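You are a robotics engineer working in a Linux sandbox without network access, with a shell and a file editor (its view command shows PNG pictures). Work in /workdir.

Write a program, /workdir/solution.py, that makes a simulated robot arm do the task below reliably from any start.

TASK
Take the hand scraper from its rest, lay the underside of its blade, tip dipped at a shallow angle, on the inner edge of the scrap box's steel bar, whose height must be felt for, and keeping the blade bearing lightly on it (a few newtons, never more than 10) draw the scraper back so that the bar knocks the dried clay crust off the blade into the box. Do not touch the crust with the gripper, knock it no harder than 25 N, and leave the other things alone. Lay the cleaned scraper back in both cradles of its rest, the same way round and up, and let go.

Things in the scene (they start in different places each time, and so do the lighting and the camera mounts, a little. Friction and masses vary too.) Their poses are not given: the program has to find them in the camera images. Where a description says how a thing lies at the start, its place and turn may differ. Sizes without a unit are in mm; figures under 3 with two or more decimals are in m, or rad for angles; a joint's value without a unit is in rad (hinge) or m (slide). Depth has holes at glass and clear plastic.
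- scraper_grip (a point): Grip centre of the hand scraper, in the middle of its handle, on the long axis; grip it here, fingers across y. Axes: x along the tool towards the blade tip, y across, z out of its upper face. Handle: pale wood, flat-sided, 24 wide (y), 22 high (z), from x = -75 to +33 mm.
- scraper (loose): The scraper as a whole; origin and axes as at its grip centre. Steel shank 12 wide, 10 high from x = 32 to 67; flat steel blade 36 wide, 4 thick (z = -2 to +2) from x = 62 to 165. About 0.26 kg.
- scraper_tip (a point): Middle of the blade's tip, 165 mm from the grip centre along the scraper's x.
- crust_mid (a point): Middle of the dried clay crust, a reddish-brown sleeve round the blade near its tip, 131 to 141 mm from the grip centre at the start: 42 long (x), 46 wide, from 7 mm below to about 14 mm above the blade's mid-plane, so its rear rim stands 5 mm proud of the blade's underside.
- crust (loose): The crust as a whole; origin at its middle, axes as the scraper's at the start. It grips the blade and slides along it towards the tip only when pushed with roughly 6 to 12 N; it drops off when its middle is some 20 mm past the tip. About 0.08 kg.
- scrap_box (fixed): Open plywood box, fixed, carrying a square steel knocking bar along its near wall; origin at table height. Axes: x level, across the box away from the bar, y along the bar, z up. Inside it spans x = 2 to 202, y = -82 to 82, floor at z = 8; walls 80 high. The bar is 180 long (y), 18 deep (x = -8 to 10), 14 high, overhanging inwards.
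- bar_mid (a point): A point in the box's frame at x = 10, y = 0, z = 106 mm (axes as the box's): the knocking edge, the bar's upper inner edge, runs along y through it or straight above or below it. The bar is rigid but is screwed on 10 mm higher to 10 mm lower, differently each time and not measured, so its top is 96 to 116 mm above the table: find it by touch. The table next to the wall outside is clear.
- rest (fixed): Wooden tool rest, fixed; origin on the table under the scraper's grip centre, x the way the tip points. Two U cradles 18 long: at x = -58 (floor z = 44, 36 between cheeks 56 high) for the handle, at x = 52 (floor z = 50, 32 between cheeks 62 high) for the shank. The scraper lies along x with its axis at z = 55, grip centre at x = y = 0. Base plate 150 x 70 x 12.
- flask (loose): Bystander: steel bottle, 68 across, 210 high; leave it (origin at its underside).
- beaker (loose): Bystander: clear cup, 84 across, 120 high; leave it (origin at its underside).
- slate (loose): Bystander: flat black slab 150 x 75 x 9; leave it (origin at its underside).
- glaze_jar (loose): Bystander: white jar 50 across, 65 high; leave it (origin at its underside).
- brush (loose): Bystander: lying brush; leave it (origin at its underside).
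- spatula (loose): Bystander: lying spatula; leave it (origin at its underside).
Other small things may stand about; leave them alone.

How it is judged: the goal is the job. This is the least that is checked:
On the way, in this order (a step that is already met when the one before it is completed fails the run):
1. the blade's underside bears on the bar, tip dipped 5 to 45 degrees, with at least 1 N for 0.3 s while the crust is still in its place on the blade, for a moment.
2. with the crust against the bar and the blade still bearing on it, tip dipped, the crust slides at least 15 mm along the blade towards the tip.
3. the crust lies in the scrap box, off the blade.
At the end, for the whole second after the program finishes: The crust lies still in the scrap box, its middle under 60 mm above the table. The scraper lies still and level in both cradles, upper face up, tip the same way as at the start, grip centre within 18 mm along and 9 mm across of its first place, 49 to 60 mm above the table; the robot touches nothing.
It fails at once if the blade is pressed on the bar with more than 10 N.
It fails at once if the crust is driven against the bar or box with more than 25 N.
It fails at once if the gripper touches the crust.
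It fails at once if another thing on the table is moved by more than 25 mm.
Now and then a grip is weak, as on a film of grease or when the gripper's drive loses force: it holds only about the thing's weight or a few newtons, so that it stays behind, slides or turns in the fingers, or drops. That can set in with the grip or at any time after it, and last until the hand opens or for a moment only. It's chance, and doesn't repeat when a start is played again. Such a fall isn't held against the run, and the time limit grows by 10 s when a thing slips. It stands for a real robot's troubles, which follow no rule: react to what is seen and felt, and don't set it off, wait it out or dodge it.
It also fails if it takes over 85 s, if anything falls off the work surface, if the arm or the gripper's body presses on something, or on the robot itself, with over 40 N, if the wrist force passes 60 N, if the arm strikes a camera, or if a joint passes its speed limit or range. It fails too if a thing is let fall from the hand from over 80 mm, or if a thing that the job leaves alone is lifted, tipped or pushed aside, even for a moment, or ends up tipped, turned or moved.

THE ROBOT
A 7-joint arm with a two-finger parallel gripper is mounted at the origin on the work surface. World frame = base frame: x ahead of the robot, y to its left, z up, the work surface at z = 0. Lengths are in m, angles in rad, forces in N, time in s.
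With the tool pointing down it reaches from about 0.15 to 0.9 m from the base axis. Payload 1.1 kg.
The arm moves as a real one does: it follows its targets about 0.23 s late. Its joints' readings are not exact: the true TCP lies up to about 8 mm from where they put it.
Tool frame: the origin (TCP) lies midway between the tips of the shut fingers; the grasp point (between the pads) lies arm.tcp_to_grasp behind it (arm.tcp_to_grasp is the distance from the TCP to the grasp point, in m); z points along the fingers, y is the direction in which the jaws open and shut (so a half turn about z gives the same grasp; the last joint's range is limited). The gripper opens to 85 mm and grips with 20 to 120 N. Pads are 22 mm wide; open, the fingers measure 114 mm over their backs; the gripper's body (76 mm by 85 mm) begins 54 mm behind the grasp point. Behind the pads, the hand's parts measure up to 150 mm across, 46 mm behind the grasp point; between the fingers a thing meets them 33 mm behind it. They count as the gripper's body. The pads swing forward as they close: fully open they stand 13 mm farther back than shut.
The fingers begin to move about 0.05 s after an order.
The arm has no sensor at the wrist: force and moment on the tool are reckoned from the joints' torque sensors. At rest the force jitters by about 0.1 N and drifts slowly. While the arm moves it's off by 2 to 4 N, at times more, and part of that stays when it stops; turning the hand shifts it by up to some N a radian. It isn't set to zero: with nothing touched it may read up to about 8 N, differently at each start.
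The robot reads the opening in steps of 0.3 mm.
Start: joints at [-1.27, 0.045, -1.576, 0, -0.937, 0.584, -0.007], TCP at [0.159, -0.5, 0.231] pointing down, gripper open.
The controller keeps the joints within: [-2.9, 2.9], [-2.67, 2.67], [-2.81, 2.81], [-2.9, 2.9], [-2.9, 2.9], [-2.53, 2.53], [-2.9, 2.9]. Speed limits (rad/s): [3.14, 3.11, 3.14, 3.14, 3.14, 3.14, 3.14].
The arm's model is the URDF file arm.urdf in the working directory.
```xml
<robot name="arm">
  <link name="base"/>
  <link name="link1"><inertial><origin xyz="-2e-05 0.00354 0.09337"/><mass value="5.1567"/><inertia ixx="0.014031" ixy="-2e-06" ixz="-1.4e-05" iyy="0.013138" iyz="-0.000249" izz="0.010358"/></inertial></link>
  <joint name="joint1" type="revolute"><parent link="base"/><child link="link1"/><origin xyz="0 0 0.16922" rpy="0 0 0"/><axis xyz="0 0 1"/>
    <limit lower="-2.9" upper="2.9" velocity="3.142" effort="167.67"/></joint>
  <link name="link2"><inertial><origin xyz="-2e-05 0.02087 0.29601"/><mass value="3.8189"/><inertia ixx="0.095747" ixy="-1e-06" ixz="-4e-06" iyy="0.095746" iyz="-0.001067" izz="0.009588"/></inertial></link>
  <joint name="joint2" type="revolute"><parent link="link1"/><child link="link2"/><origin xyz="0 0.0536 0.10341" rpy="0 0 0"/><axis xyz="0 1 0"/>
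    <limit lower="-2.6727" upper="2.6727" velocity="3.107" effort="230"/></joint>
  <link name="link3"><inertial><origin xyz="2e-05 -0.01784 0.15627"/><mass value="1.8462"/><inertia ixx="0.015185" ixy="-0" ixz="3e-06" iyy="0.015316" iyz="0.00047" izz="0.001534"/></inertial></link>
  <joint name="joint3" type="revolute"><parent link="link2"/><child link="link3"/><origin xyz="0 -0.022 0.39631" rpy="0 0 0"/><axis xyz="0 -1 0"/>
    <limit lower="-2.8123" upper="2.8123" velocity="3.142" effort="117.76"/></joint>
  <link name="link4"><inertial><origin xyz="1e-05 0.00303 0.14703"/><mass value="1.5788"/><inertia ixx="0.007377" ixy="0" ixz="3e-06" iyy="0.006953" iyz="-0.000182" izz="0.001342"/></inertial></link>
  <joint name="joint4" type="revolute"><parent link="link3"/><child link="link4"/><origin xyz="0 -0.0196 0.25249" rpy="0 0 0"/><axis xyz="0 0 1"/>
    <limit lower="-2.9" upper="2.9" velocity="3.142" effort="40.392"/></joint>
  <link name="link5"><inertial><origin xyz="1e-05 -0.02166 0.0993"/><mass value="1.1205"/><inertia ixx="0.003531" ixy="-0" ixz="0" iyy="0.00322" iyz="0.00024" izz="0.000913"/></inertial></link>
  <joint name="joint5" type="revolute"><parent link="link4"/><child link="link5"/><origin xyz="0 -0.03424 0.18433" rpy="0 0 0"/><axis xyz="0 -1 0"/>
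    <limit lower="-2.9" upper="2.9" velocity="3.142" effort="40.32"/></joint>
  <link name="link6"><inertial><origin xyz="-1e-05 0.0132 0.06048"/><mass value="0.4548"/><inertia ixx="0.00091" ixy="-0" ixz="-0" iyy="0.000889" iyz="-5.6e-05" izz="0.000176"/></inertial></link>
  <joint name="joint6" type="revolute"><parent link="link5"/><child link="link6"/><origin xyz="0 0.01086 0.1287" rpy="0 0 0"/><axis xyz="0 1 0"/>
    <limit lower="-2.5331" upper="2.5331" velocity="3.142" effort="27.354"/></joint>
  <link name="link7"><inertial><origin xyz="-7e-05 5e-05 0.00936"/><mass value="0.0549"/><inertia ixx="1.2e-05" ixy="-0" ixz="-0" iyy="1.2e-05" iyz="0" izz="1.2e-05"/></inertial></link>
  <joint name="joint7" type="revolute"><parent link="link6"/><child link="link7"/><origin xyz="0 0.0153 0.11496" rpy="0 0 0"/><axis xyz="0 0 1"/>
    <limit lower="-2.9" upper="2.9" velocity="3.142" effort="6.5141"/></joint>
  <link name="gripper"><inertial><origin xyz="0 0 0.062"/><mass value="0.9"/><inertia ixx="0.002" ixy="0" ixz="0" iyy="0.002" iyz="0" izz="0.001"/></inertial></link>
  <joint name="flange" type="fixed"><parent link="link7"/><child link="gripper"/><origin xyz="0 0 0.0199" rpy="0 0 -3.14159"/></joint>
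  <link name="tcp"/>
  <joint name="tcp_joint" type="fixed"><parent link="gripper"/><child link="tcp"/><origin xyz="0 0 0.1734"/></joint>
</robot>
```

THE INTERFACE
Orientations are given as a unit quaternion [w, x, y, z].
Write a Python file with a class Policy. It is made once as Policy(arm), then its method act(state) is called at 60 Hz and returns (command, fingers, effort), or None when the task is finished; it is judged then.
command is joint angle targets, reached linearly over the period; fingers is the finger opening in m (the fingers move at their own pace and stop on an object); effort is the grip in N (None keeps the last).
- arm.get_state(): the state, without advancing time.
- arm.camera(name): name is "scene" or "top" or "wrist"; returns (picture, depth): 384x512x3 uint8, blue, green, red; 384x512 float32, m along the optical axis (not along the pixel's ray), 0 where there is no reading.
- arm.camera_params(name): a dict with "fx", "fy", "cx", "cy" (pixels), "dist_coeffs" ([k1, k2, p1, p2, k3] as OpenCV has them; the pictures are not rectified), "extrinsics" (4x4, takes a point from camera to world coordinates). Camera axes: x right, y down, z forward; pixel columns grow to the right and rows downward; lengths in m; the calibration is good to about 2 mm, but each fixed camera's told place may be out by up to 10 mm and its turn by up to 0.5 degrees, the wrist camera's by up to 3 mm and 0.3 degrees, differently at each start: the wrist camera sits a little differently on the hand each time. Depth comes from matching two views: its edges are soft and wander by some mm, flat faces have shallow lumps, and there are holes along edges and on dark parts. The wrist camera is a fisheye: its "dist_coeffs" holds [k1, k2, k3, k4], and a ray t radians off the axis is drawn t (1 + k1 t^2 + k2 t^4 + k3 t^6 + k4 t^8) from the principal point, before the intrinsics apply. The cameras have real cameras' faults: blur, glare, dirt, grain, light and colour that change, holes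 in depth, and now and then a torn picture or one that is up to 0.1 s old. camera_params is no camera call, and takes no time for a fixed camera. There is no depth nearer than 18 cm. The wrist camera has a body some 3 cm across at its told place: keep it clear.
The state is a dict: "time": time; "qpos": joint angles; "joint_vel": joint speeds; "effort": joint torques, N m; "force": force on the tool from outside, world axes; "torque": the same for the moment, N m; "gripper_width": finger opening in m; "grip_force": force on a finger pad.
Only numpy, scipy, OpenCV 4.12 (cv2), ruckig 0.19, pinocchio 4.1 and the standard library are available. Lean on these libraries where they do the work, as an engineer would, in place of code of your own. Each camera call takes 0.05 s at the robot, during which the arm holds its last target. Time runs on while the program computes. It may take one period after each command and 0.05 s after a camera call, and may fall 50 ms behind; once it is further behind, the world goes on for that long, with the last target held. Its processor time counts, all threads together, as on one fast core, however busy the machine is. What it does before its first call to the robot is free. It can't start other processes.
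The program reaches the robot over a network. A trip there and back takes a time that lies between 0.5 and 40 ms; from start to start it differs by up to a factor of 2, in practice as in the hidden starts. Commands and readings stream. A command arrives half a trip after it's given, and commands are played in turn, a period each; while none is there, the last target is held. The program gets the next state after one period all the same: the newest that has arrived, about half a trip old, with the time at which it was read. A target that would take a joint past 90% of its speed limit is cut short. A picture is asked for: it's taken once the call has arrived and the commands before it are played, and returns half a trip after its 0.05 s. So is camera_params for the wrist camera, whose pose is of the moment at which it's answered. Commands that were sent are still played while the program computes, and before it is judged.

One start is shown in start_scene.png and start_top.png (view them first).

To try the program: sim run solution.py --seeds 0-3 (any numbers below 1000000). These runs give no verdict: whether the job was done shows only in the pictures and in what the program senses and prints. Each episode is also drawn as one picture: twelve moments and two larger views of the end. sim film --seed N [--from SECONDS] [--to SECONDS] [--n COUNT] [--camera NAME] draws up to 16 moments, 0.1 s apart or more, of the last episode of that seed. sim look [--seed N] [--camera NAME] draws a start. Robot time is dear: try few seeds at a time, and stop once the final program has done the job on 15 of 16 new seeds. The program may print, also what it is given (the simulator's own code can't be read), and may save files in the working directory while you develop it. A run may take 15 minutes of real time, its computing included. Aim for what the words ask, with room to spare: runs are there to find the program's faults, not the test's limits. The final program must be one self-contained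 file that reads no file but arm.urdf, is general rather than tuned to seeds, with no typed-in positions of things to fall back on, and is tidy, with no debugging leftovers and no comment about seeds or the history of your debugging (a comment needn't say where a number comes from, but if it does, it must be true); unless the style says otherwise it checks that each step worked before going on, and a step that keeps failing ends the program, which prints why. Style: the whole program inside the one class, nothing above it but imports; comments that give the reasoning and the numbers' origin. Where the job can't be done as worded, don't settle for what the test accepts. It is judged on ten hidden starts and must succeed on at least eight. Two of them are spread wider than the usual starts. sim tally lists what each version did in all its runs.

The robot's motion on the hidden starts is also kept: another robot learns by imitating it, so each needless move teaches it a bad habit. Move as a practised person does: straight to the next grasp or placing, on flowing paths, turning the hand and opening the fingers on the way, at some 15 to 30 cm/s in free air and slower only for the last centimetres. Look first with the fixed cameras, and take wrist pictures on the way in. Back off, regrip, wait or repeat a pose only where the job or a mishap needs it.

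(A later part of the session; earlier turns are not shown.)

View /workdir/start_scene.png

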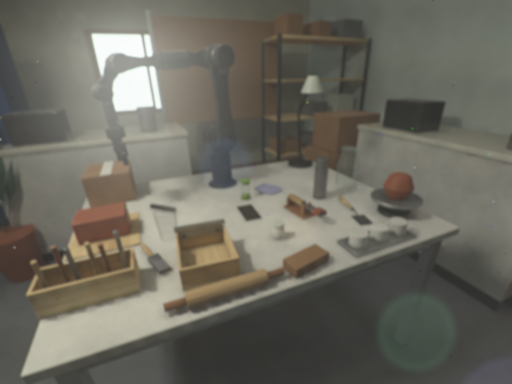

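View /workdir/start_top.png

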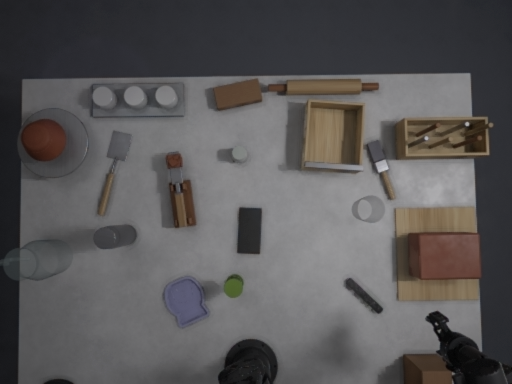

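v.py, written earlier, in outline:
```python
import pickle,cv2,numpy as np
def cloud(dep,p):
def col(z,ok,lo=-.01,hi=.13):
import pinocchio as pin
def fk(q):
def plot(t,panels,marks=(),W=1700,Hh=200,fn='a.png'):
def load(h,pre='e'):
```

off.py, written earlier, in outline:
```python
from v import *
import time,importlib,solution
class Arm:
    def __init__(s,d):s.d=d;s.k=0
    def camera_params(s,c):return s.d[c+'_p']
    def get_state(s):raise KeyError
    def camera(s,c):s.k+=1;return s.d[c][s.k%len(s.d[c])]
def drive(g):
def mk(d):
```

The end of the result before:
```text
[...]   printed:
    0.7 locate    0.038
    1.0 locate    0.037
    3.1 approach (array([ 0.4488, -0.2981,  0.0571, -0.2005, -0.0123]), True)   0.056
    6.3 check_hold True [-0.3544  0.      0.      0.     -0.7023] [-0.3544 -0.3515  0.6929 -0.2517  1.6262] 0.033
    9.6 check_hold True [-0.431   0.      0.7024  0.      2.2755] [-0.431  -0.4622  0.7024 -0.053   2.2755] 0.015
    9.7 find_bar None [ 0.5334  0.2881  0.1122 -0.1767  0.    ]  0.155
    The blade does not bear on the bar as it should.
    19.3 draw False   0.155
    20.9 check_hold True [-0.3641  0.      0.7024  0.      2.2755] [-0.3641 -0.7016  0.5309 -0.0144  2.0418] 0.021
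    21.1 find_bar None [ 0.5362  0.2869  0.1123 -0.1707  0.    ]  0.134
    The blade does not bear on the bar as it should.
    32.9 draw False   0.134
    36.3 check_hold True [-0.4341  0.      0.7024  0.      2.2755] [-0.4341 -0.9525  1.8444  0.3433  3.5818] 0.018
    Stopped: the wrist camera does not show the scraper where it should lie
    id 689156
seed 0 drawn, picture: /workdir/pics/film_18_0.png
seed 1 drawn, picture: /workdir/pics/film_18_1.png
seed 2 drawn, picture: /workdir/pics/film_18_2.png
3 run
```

```bash
cd /workdir; cat > pl.py <<'E'
from v import *
import sys,solution
from scipy.ndimage import uniform_filter1d as uf
S=solution.Policy
def lever(A,phs=('approach',)):
    R=A['T'][:,:3,:3];W=np.c_[np.einsum('nji,nj->ni',R,A['force']),np.einsum('nji,nj->ni',R,A['torque'])]
    W=uf(W,4,axis=0);d=W[12:]-W[:-12];k=np.isin(A['ph'][12:],phs)&np.isin(A['ph'][:-12],phs)&(A['time'][12:]<6)
    X=np.concatenate([-pin.skew(f) for f in d[k,:3]]);return np.linalg.lstsq(X,d[k,3:].ravel(),rcond=None)[0]
def drawdata(e,A,j):
    i,c,hold,st=e['info']['draws'][j];R=S.axes(c);n=i
    while n<len(A['ph']) and A['ph'][n]=='draw':n+=1
    k=slice(i,min(n+30,len(A['ph'])));i0=slice(i+12,i+24)
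    f=((A['force']-A['force'][i0].mean(0))@R)[k];m=((A['torque']-A['torque'][i0].mean(0))@R)[k]
    p=((A['p']-c[:3])@R)[k];cm=((A['cmd'][:,:3]-c[:3])@R)[k];at=-p[:,0]-hold[0]
    r=lever(A)*[1,-1,-1]
    # GLS for (fx,fy,fz)
    est=[]
    for ff,mm,x in zip(uf(f,4,axis=0),uf(m,4,axis=0),at):
        G=np.r_[np.eye(3),pin.skew(np.array([x,0,-.159]))];N=np.r_[np.eye(3),pin.skew(r)]
        Cv=N@N.T*.8**2+np.diag([.01,.01,.01,.06**2,.02**2,.04**2]);Ci=np.linalg.inv(Cv)
        est.append(np.linalg.solve(G.T@Ci@G+np.diag([0,1,0]),G.T@Ci@np.r_[ff,mm]))
    return k,f,m,p,cm,at,np.array(est),r
if __name__=='__main__':
  for h,fn in zip(sys.argv[1:],['a.png','b.png','c.png']):
    j=0
    if ':' in h:h,j=h.split(':')
    e,A=load(h,'r');t=A['time']
    if j=='all':
        v=np.linalg.norm(np.gradient(A['p'],axis=0),axis=1)/np.maximum(np.gradient(t),1e-2)
        plot(t,[('F',A['force']),('M',A['torque']),('xyz',A['p']),('z',np.c_[A['p'][:,2],A['cmd'][:,2]]),('speed',uf(v,5)),('w',A['gripper_width']),('gf',A['grip_force'])],A['marks'],fn=fn,Hh=170);continue
    k,f,m,p,cm,at,est,r=drawdata(e,A,int(j));print(r)
    plot(t[k],[('F',f),('F filt x,n; gls x,n',np.c_[uf(f,4,axis=0)[:,[0,2]],est[:,[0,2]]]),('M',m),('n act,cmd',np.c_[p[:,2],cm[:,2]]*1e3),('at',at*1e3)],A['marks'],fn=fn,Hh=210)
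E
python3 pl.py 546fac 689156 546fac:all
```

View /workdir/a.png

View /workdir/b.png

View /workdir/c.png

View /workdir/pics/film_18_2.png

```text
[ 0.0773 -0.0261 -0.0303]
[-0.009  -0.0684  0.0242]
```

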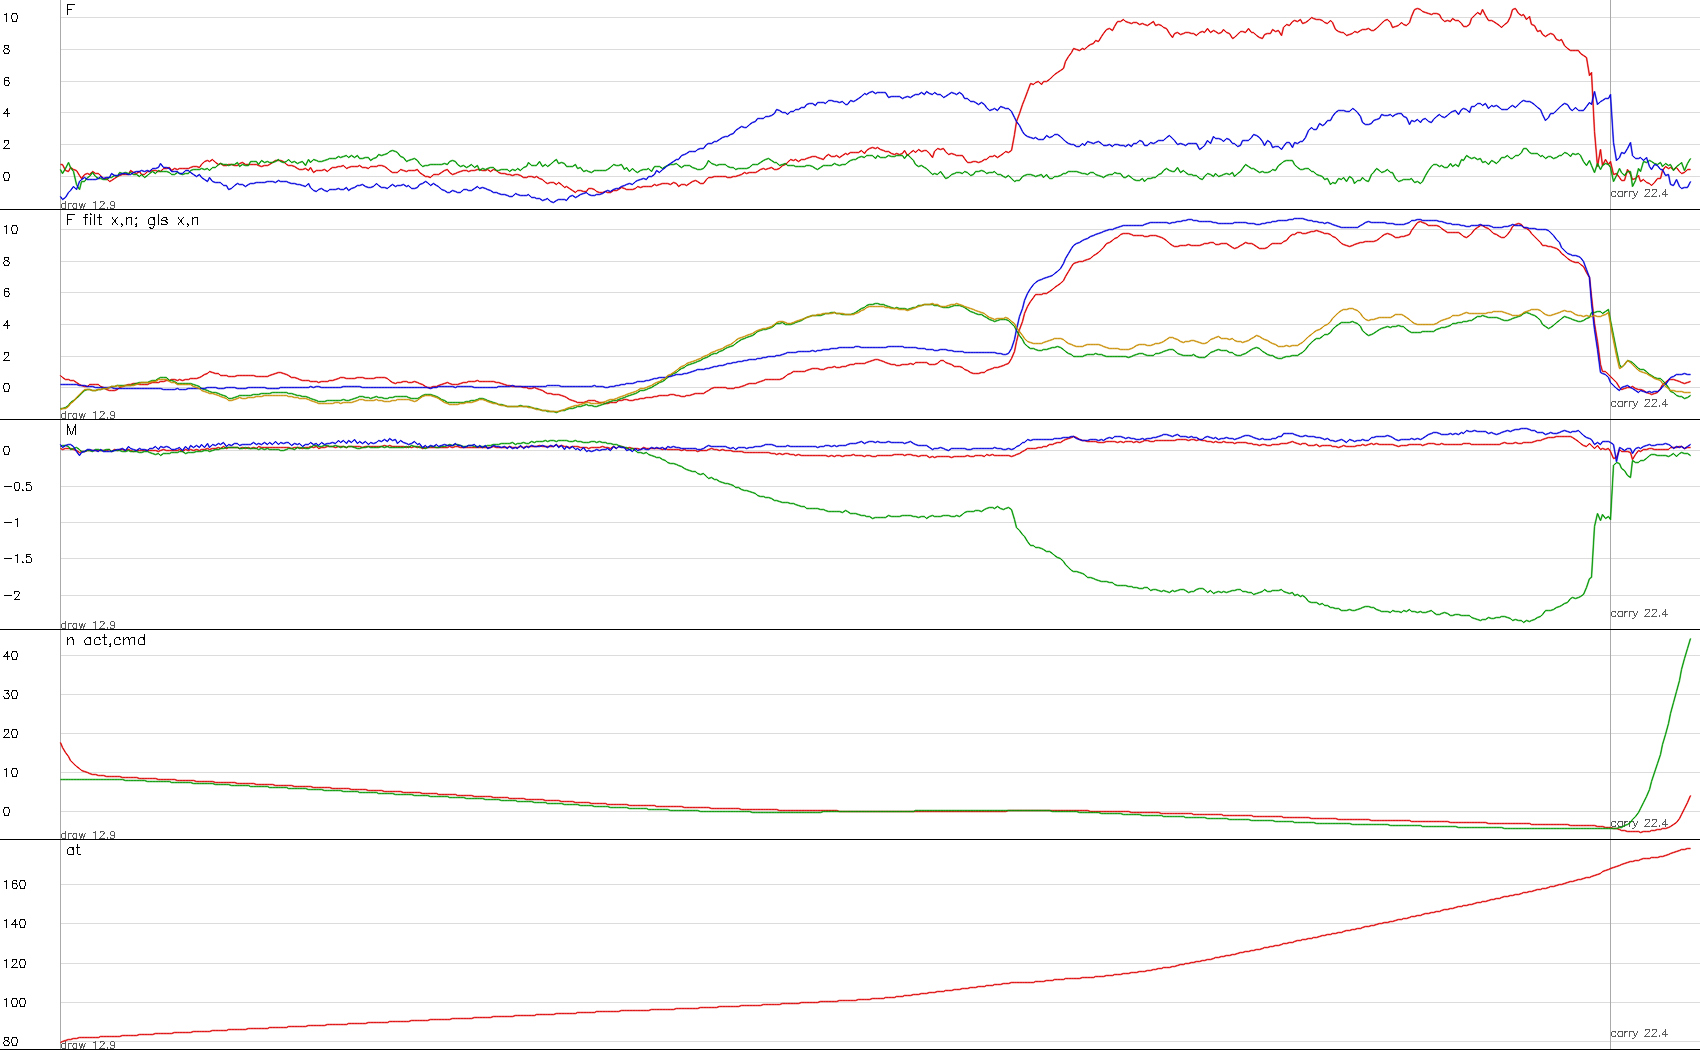

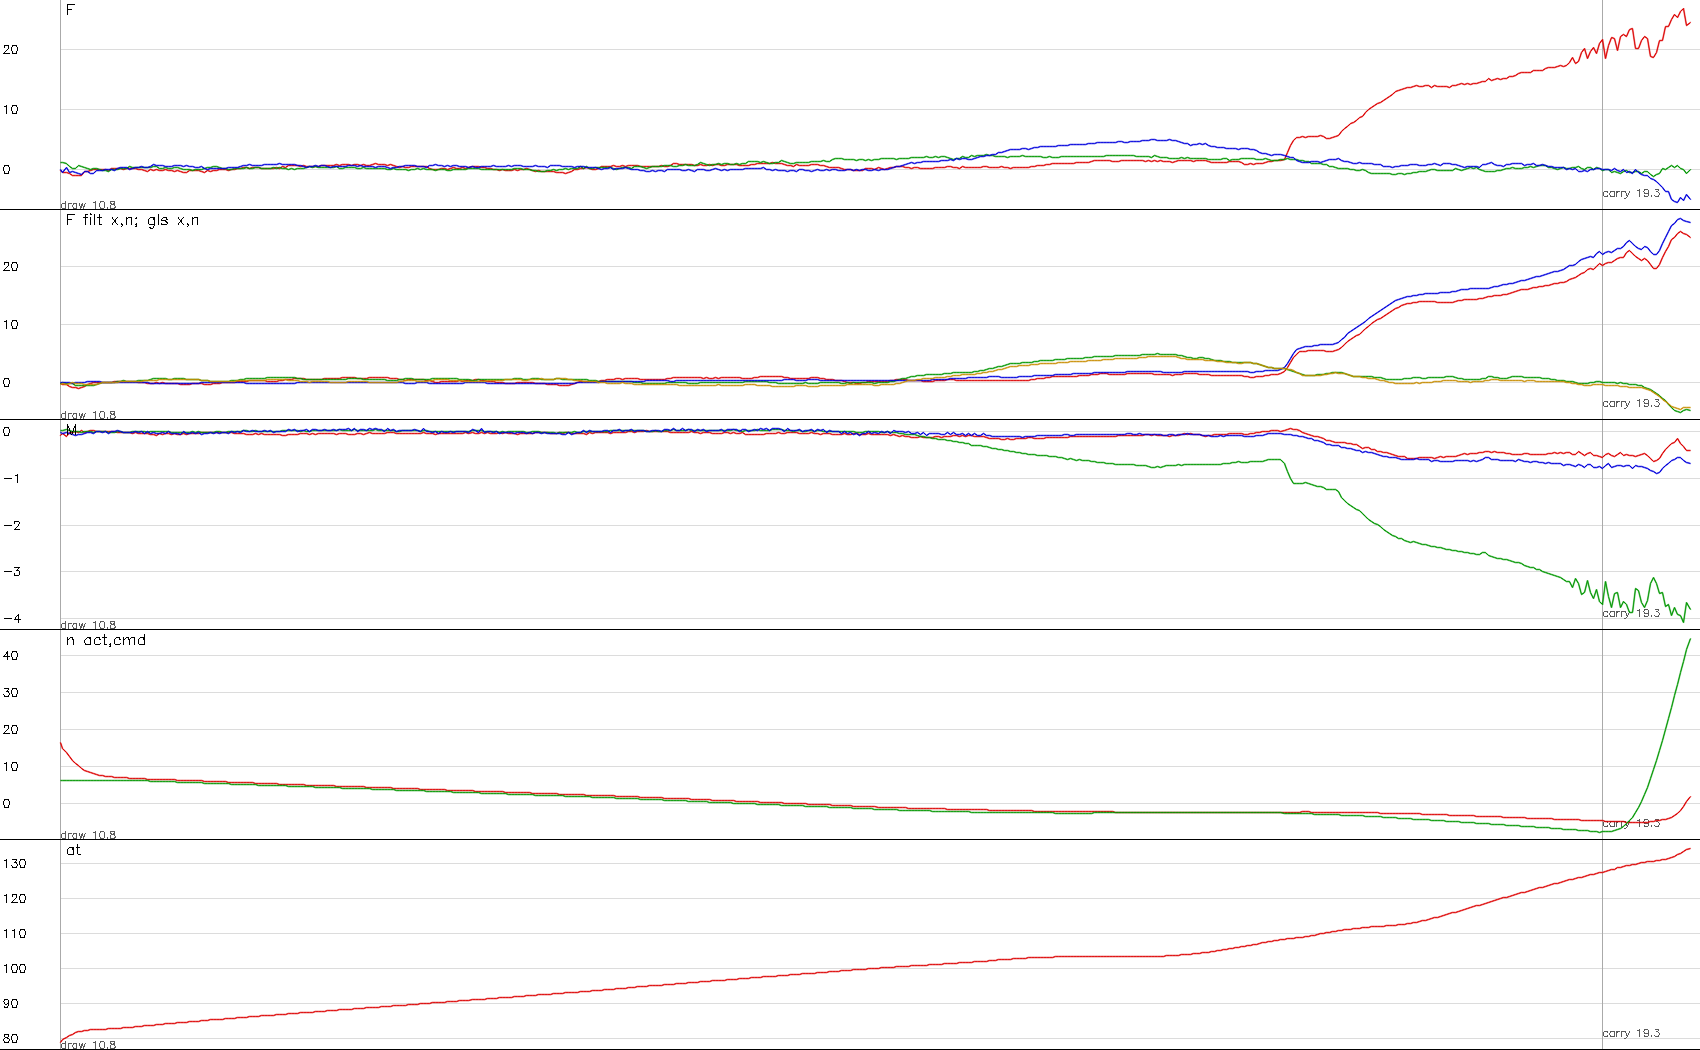

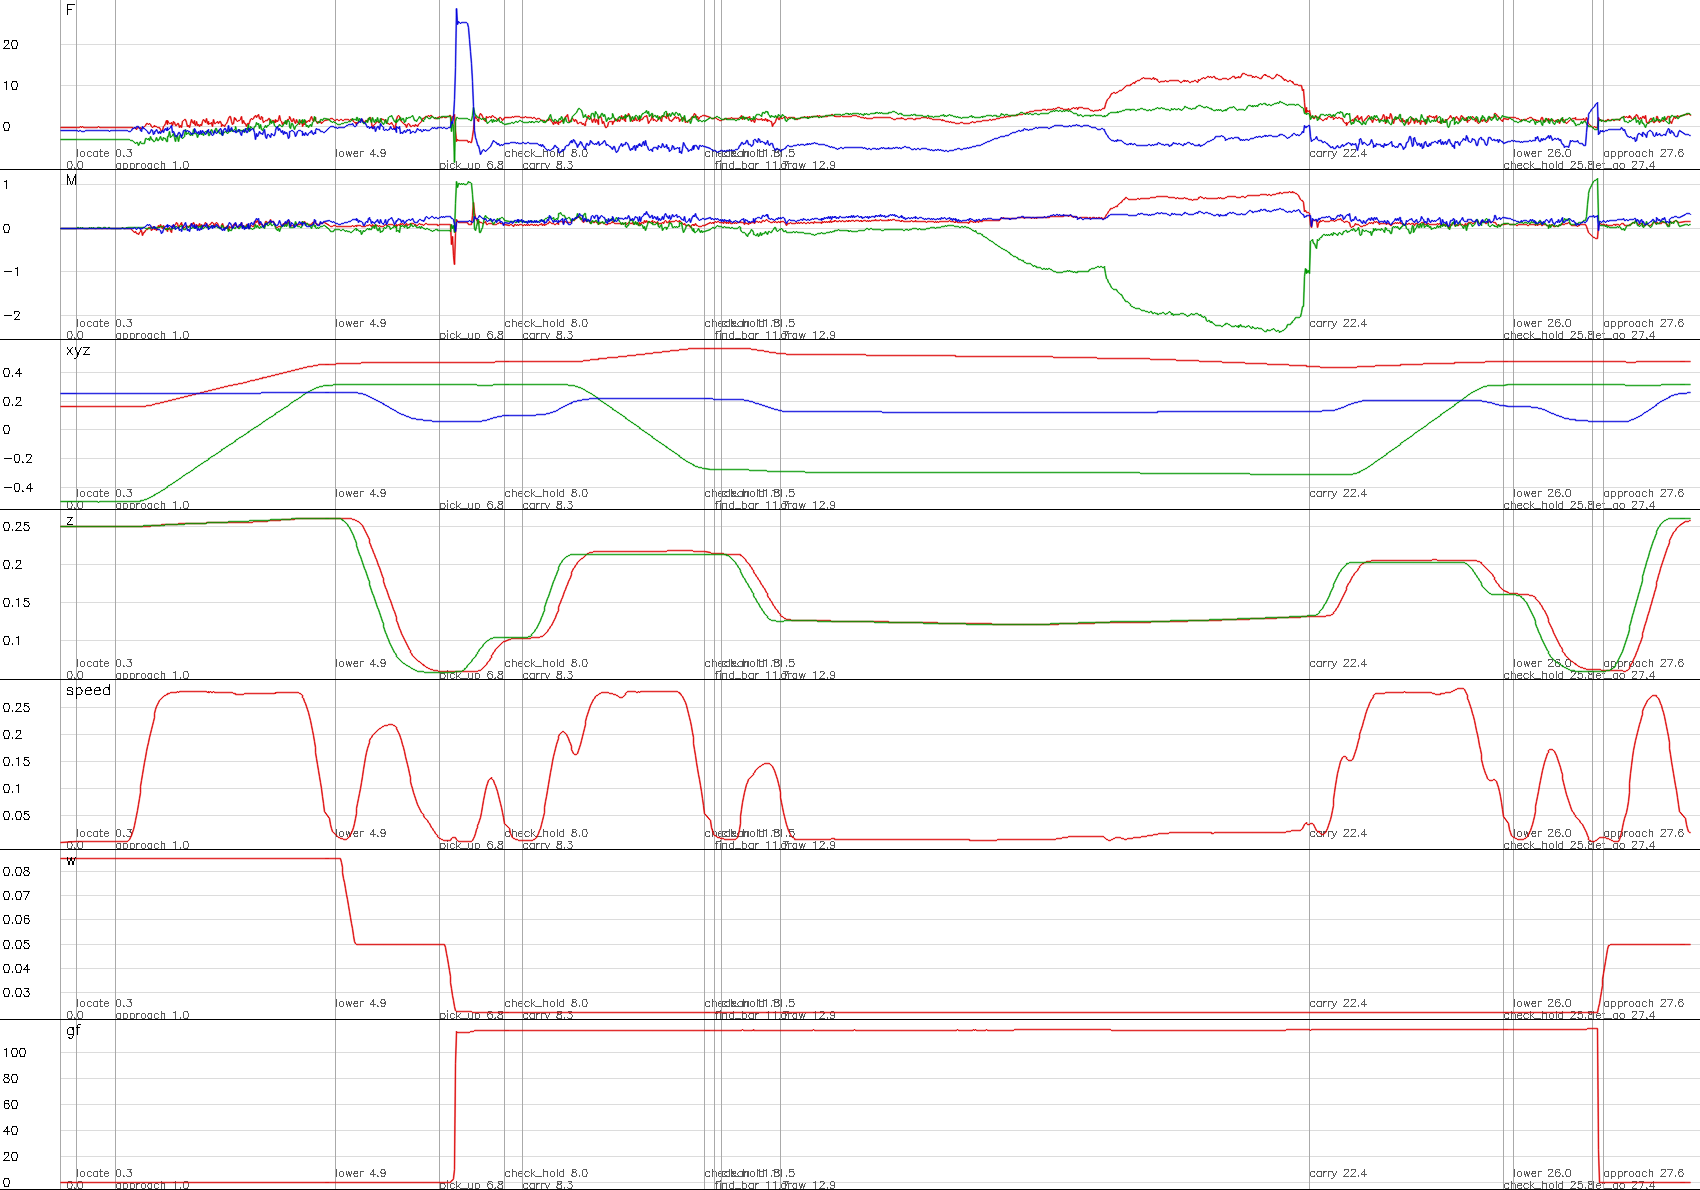

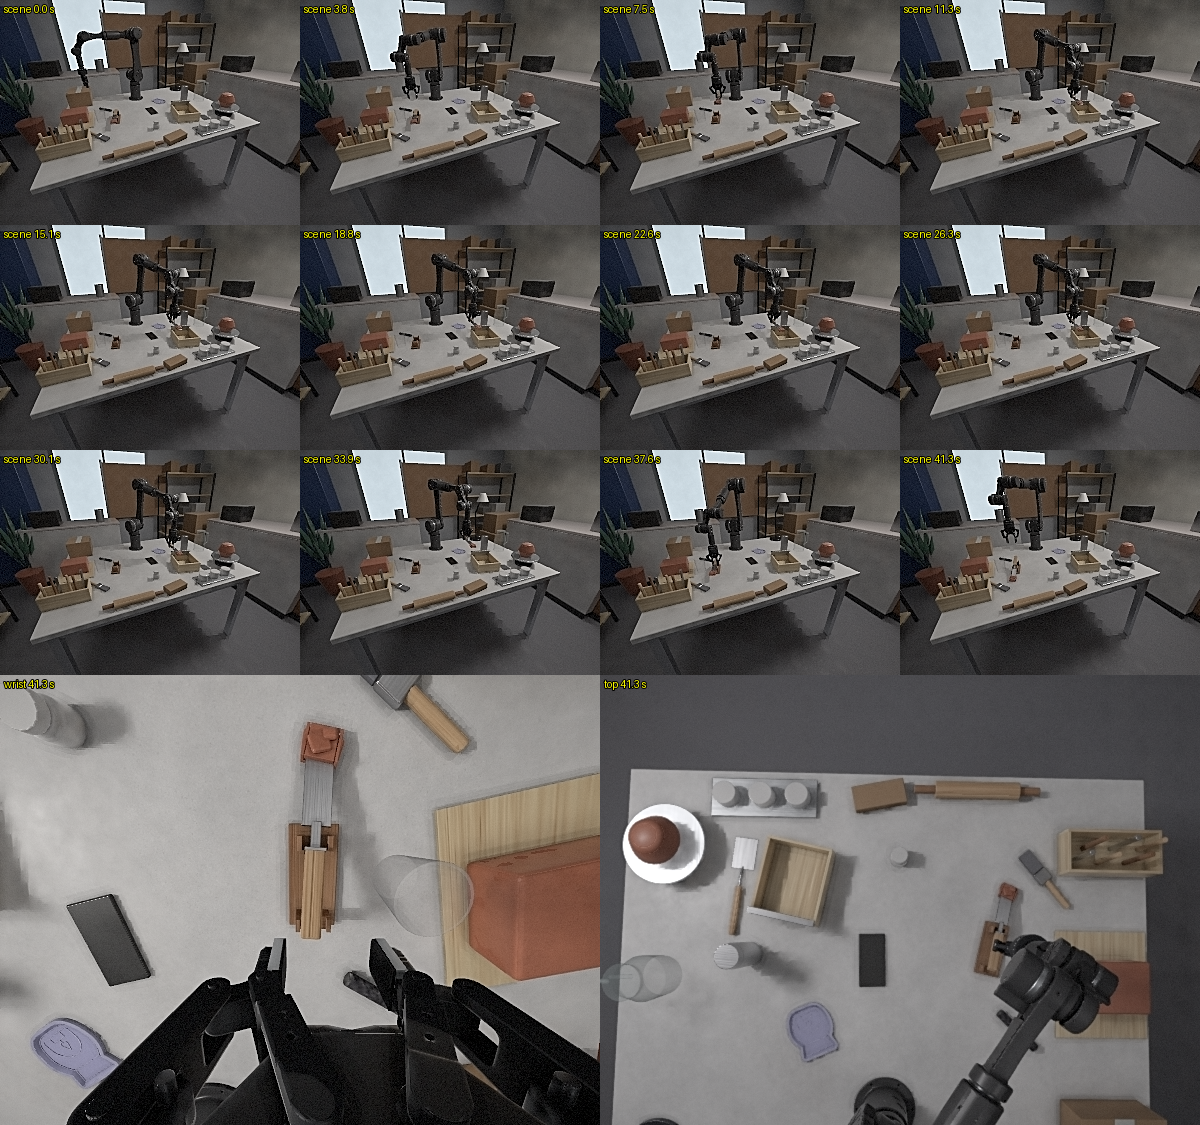

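```bash
cd /workdir; cat > z6.py <<'E'
from off import *
import sys
ims=[]
for h in sys.argv[1:]:
    e,A=load(h,'r');P=mk(D[0]);drive(P.top_view());P.mount=e['mount']
    ps=[p for p in e['pics'] if p[1] in('clean','find_bar','glance')][:2]
    for t,ph,(dep,cam) in ps:
        rel=drive(P.wrist_relief(dep,cam))[0];g=rel[0][::-1,::-1][100:228,75:245]
        W=(P.wrist_rays*dep.reshape(-1,1))@cam[:3,:3].T+cam[:3,3]
        ims.append(np.hstack([col(W[:,2].reshape(384,512),dep>0),cv2.resize(col(np.nan_to_num(g),np.isfinite(g)),None,fx=3,fy=3,interpolation=0)]))
cv2.imwrite('a.png',np.vstack(ims))
E
python3 z6.py b2f71e 689156 546fac
```

View /workdir/a.png

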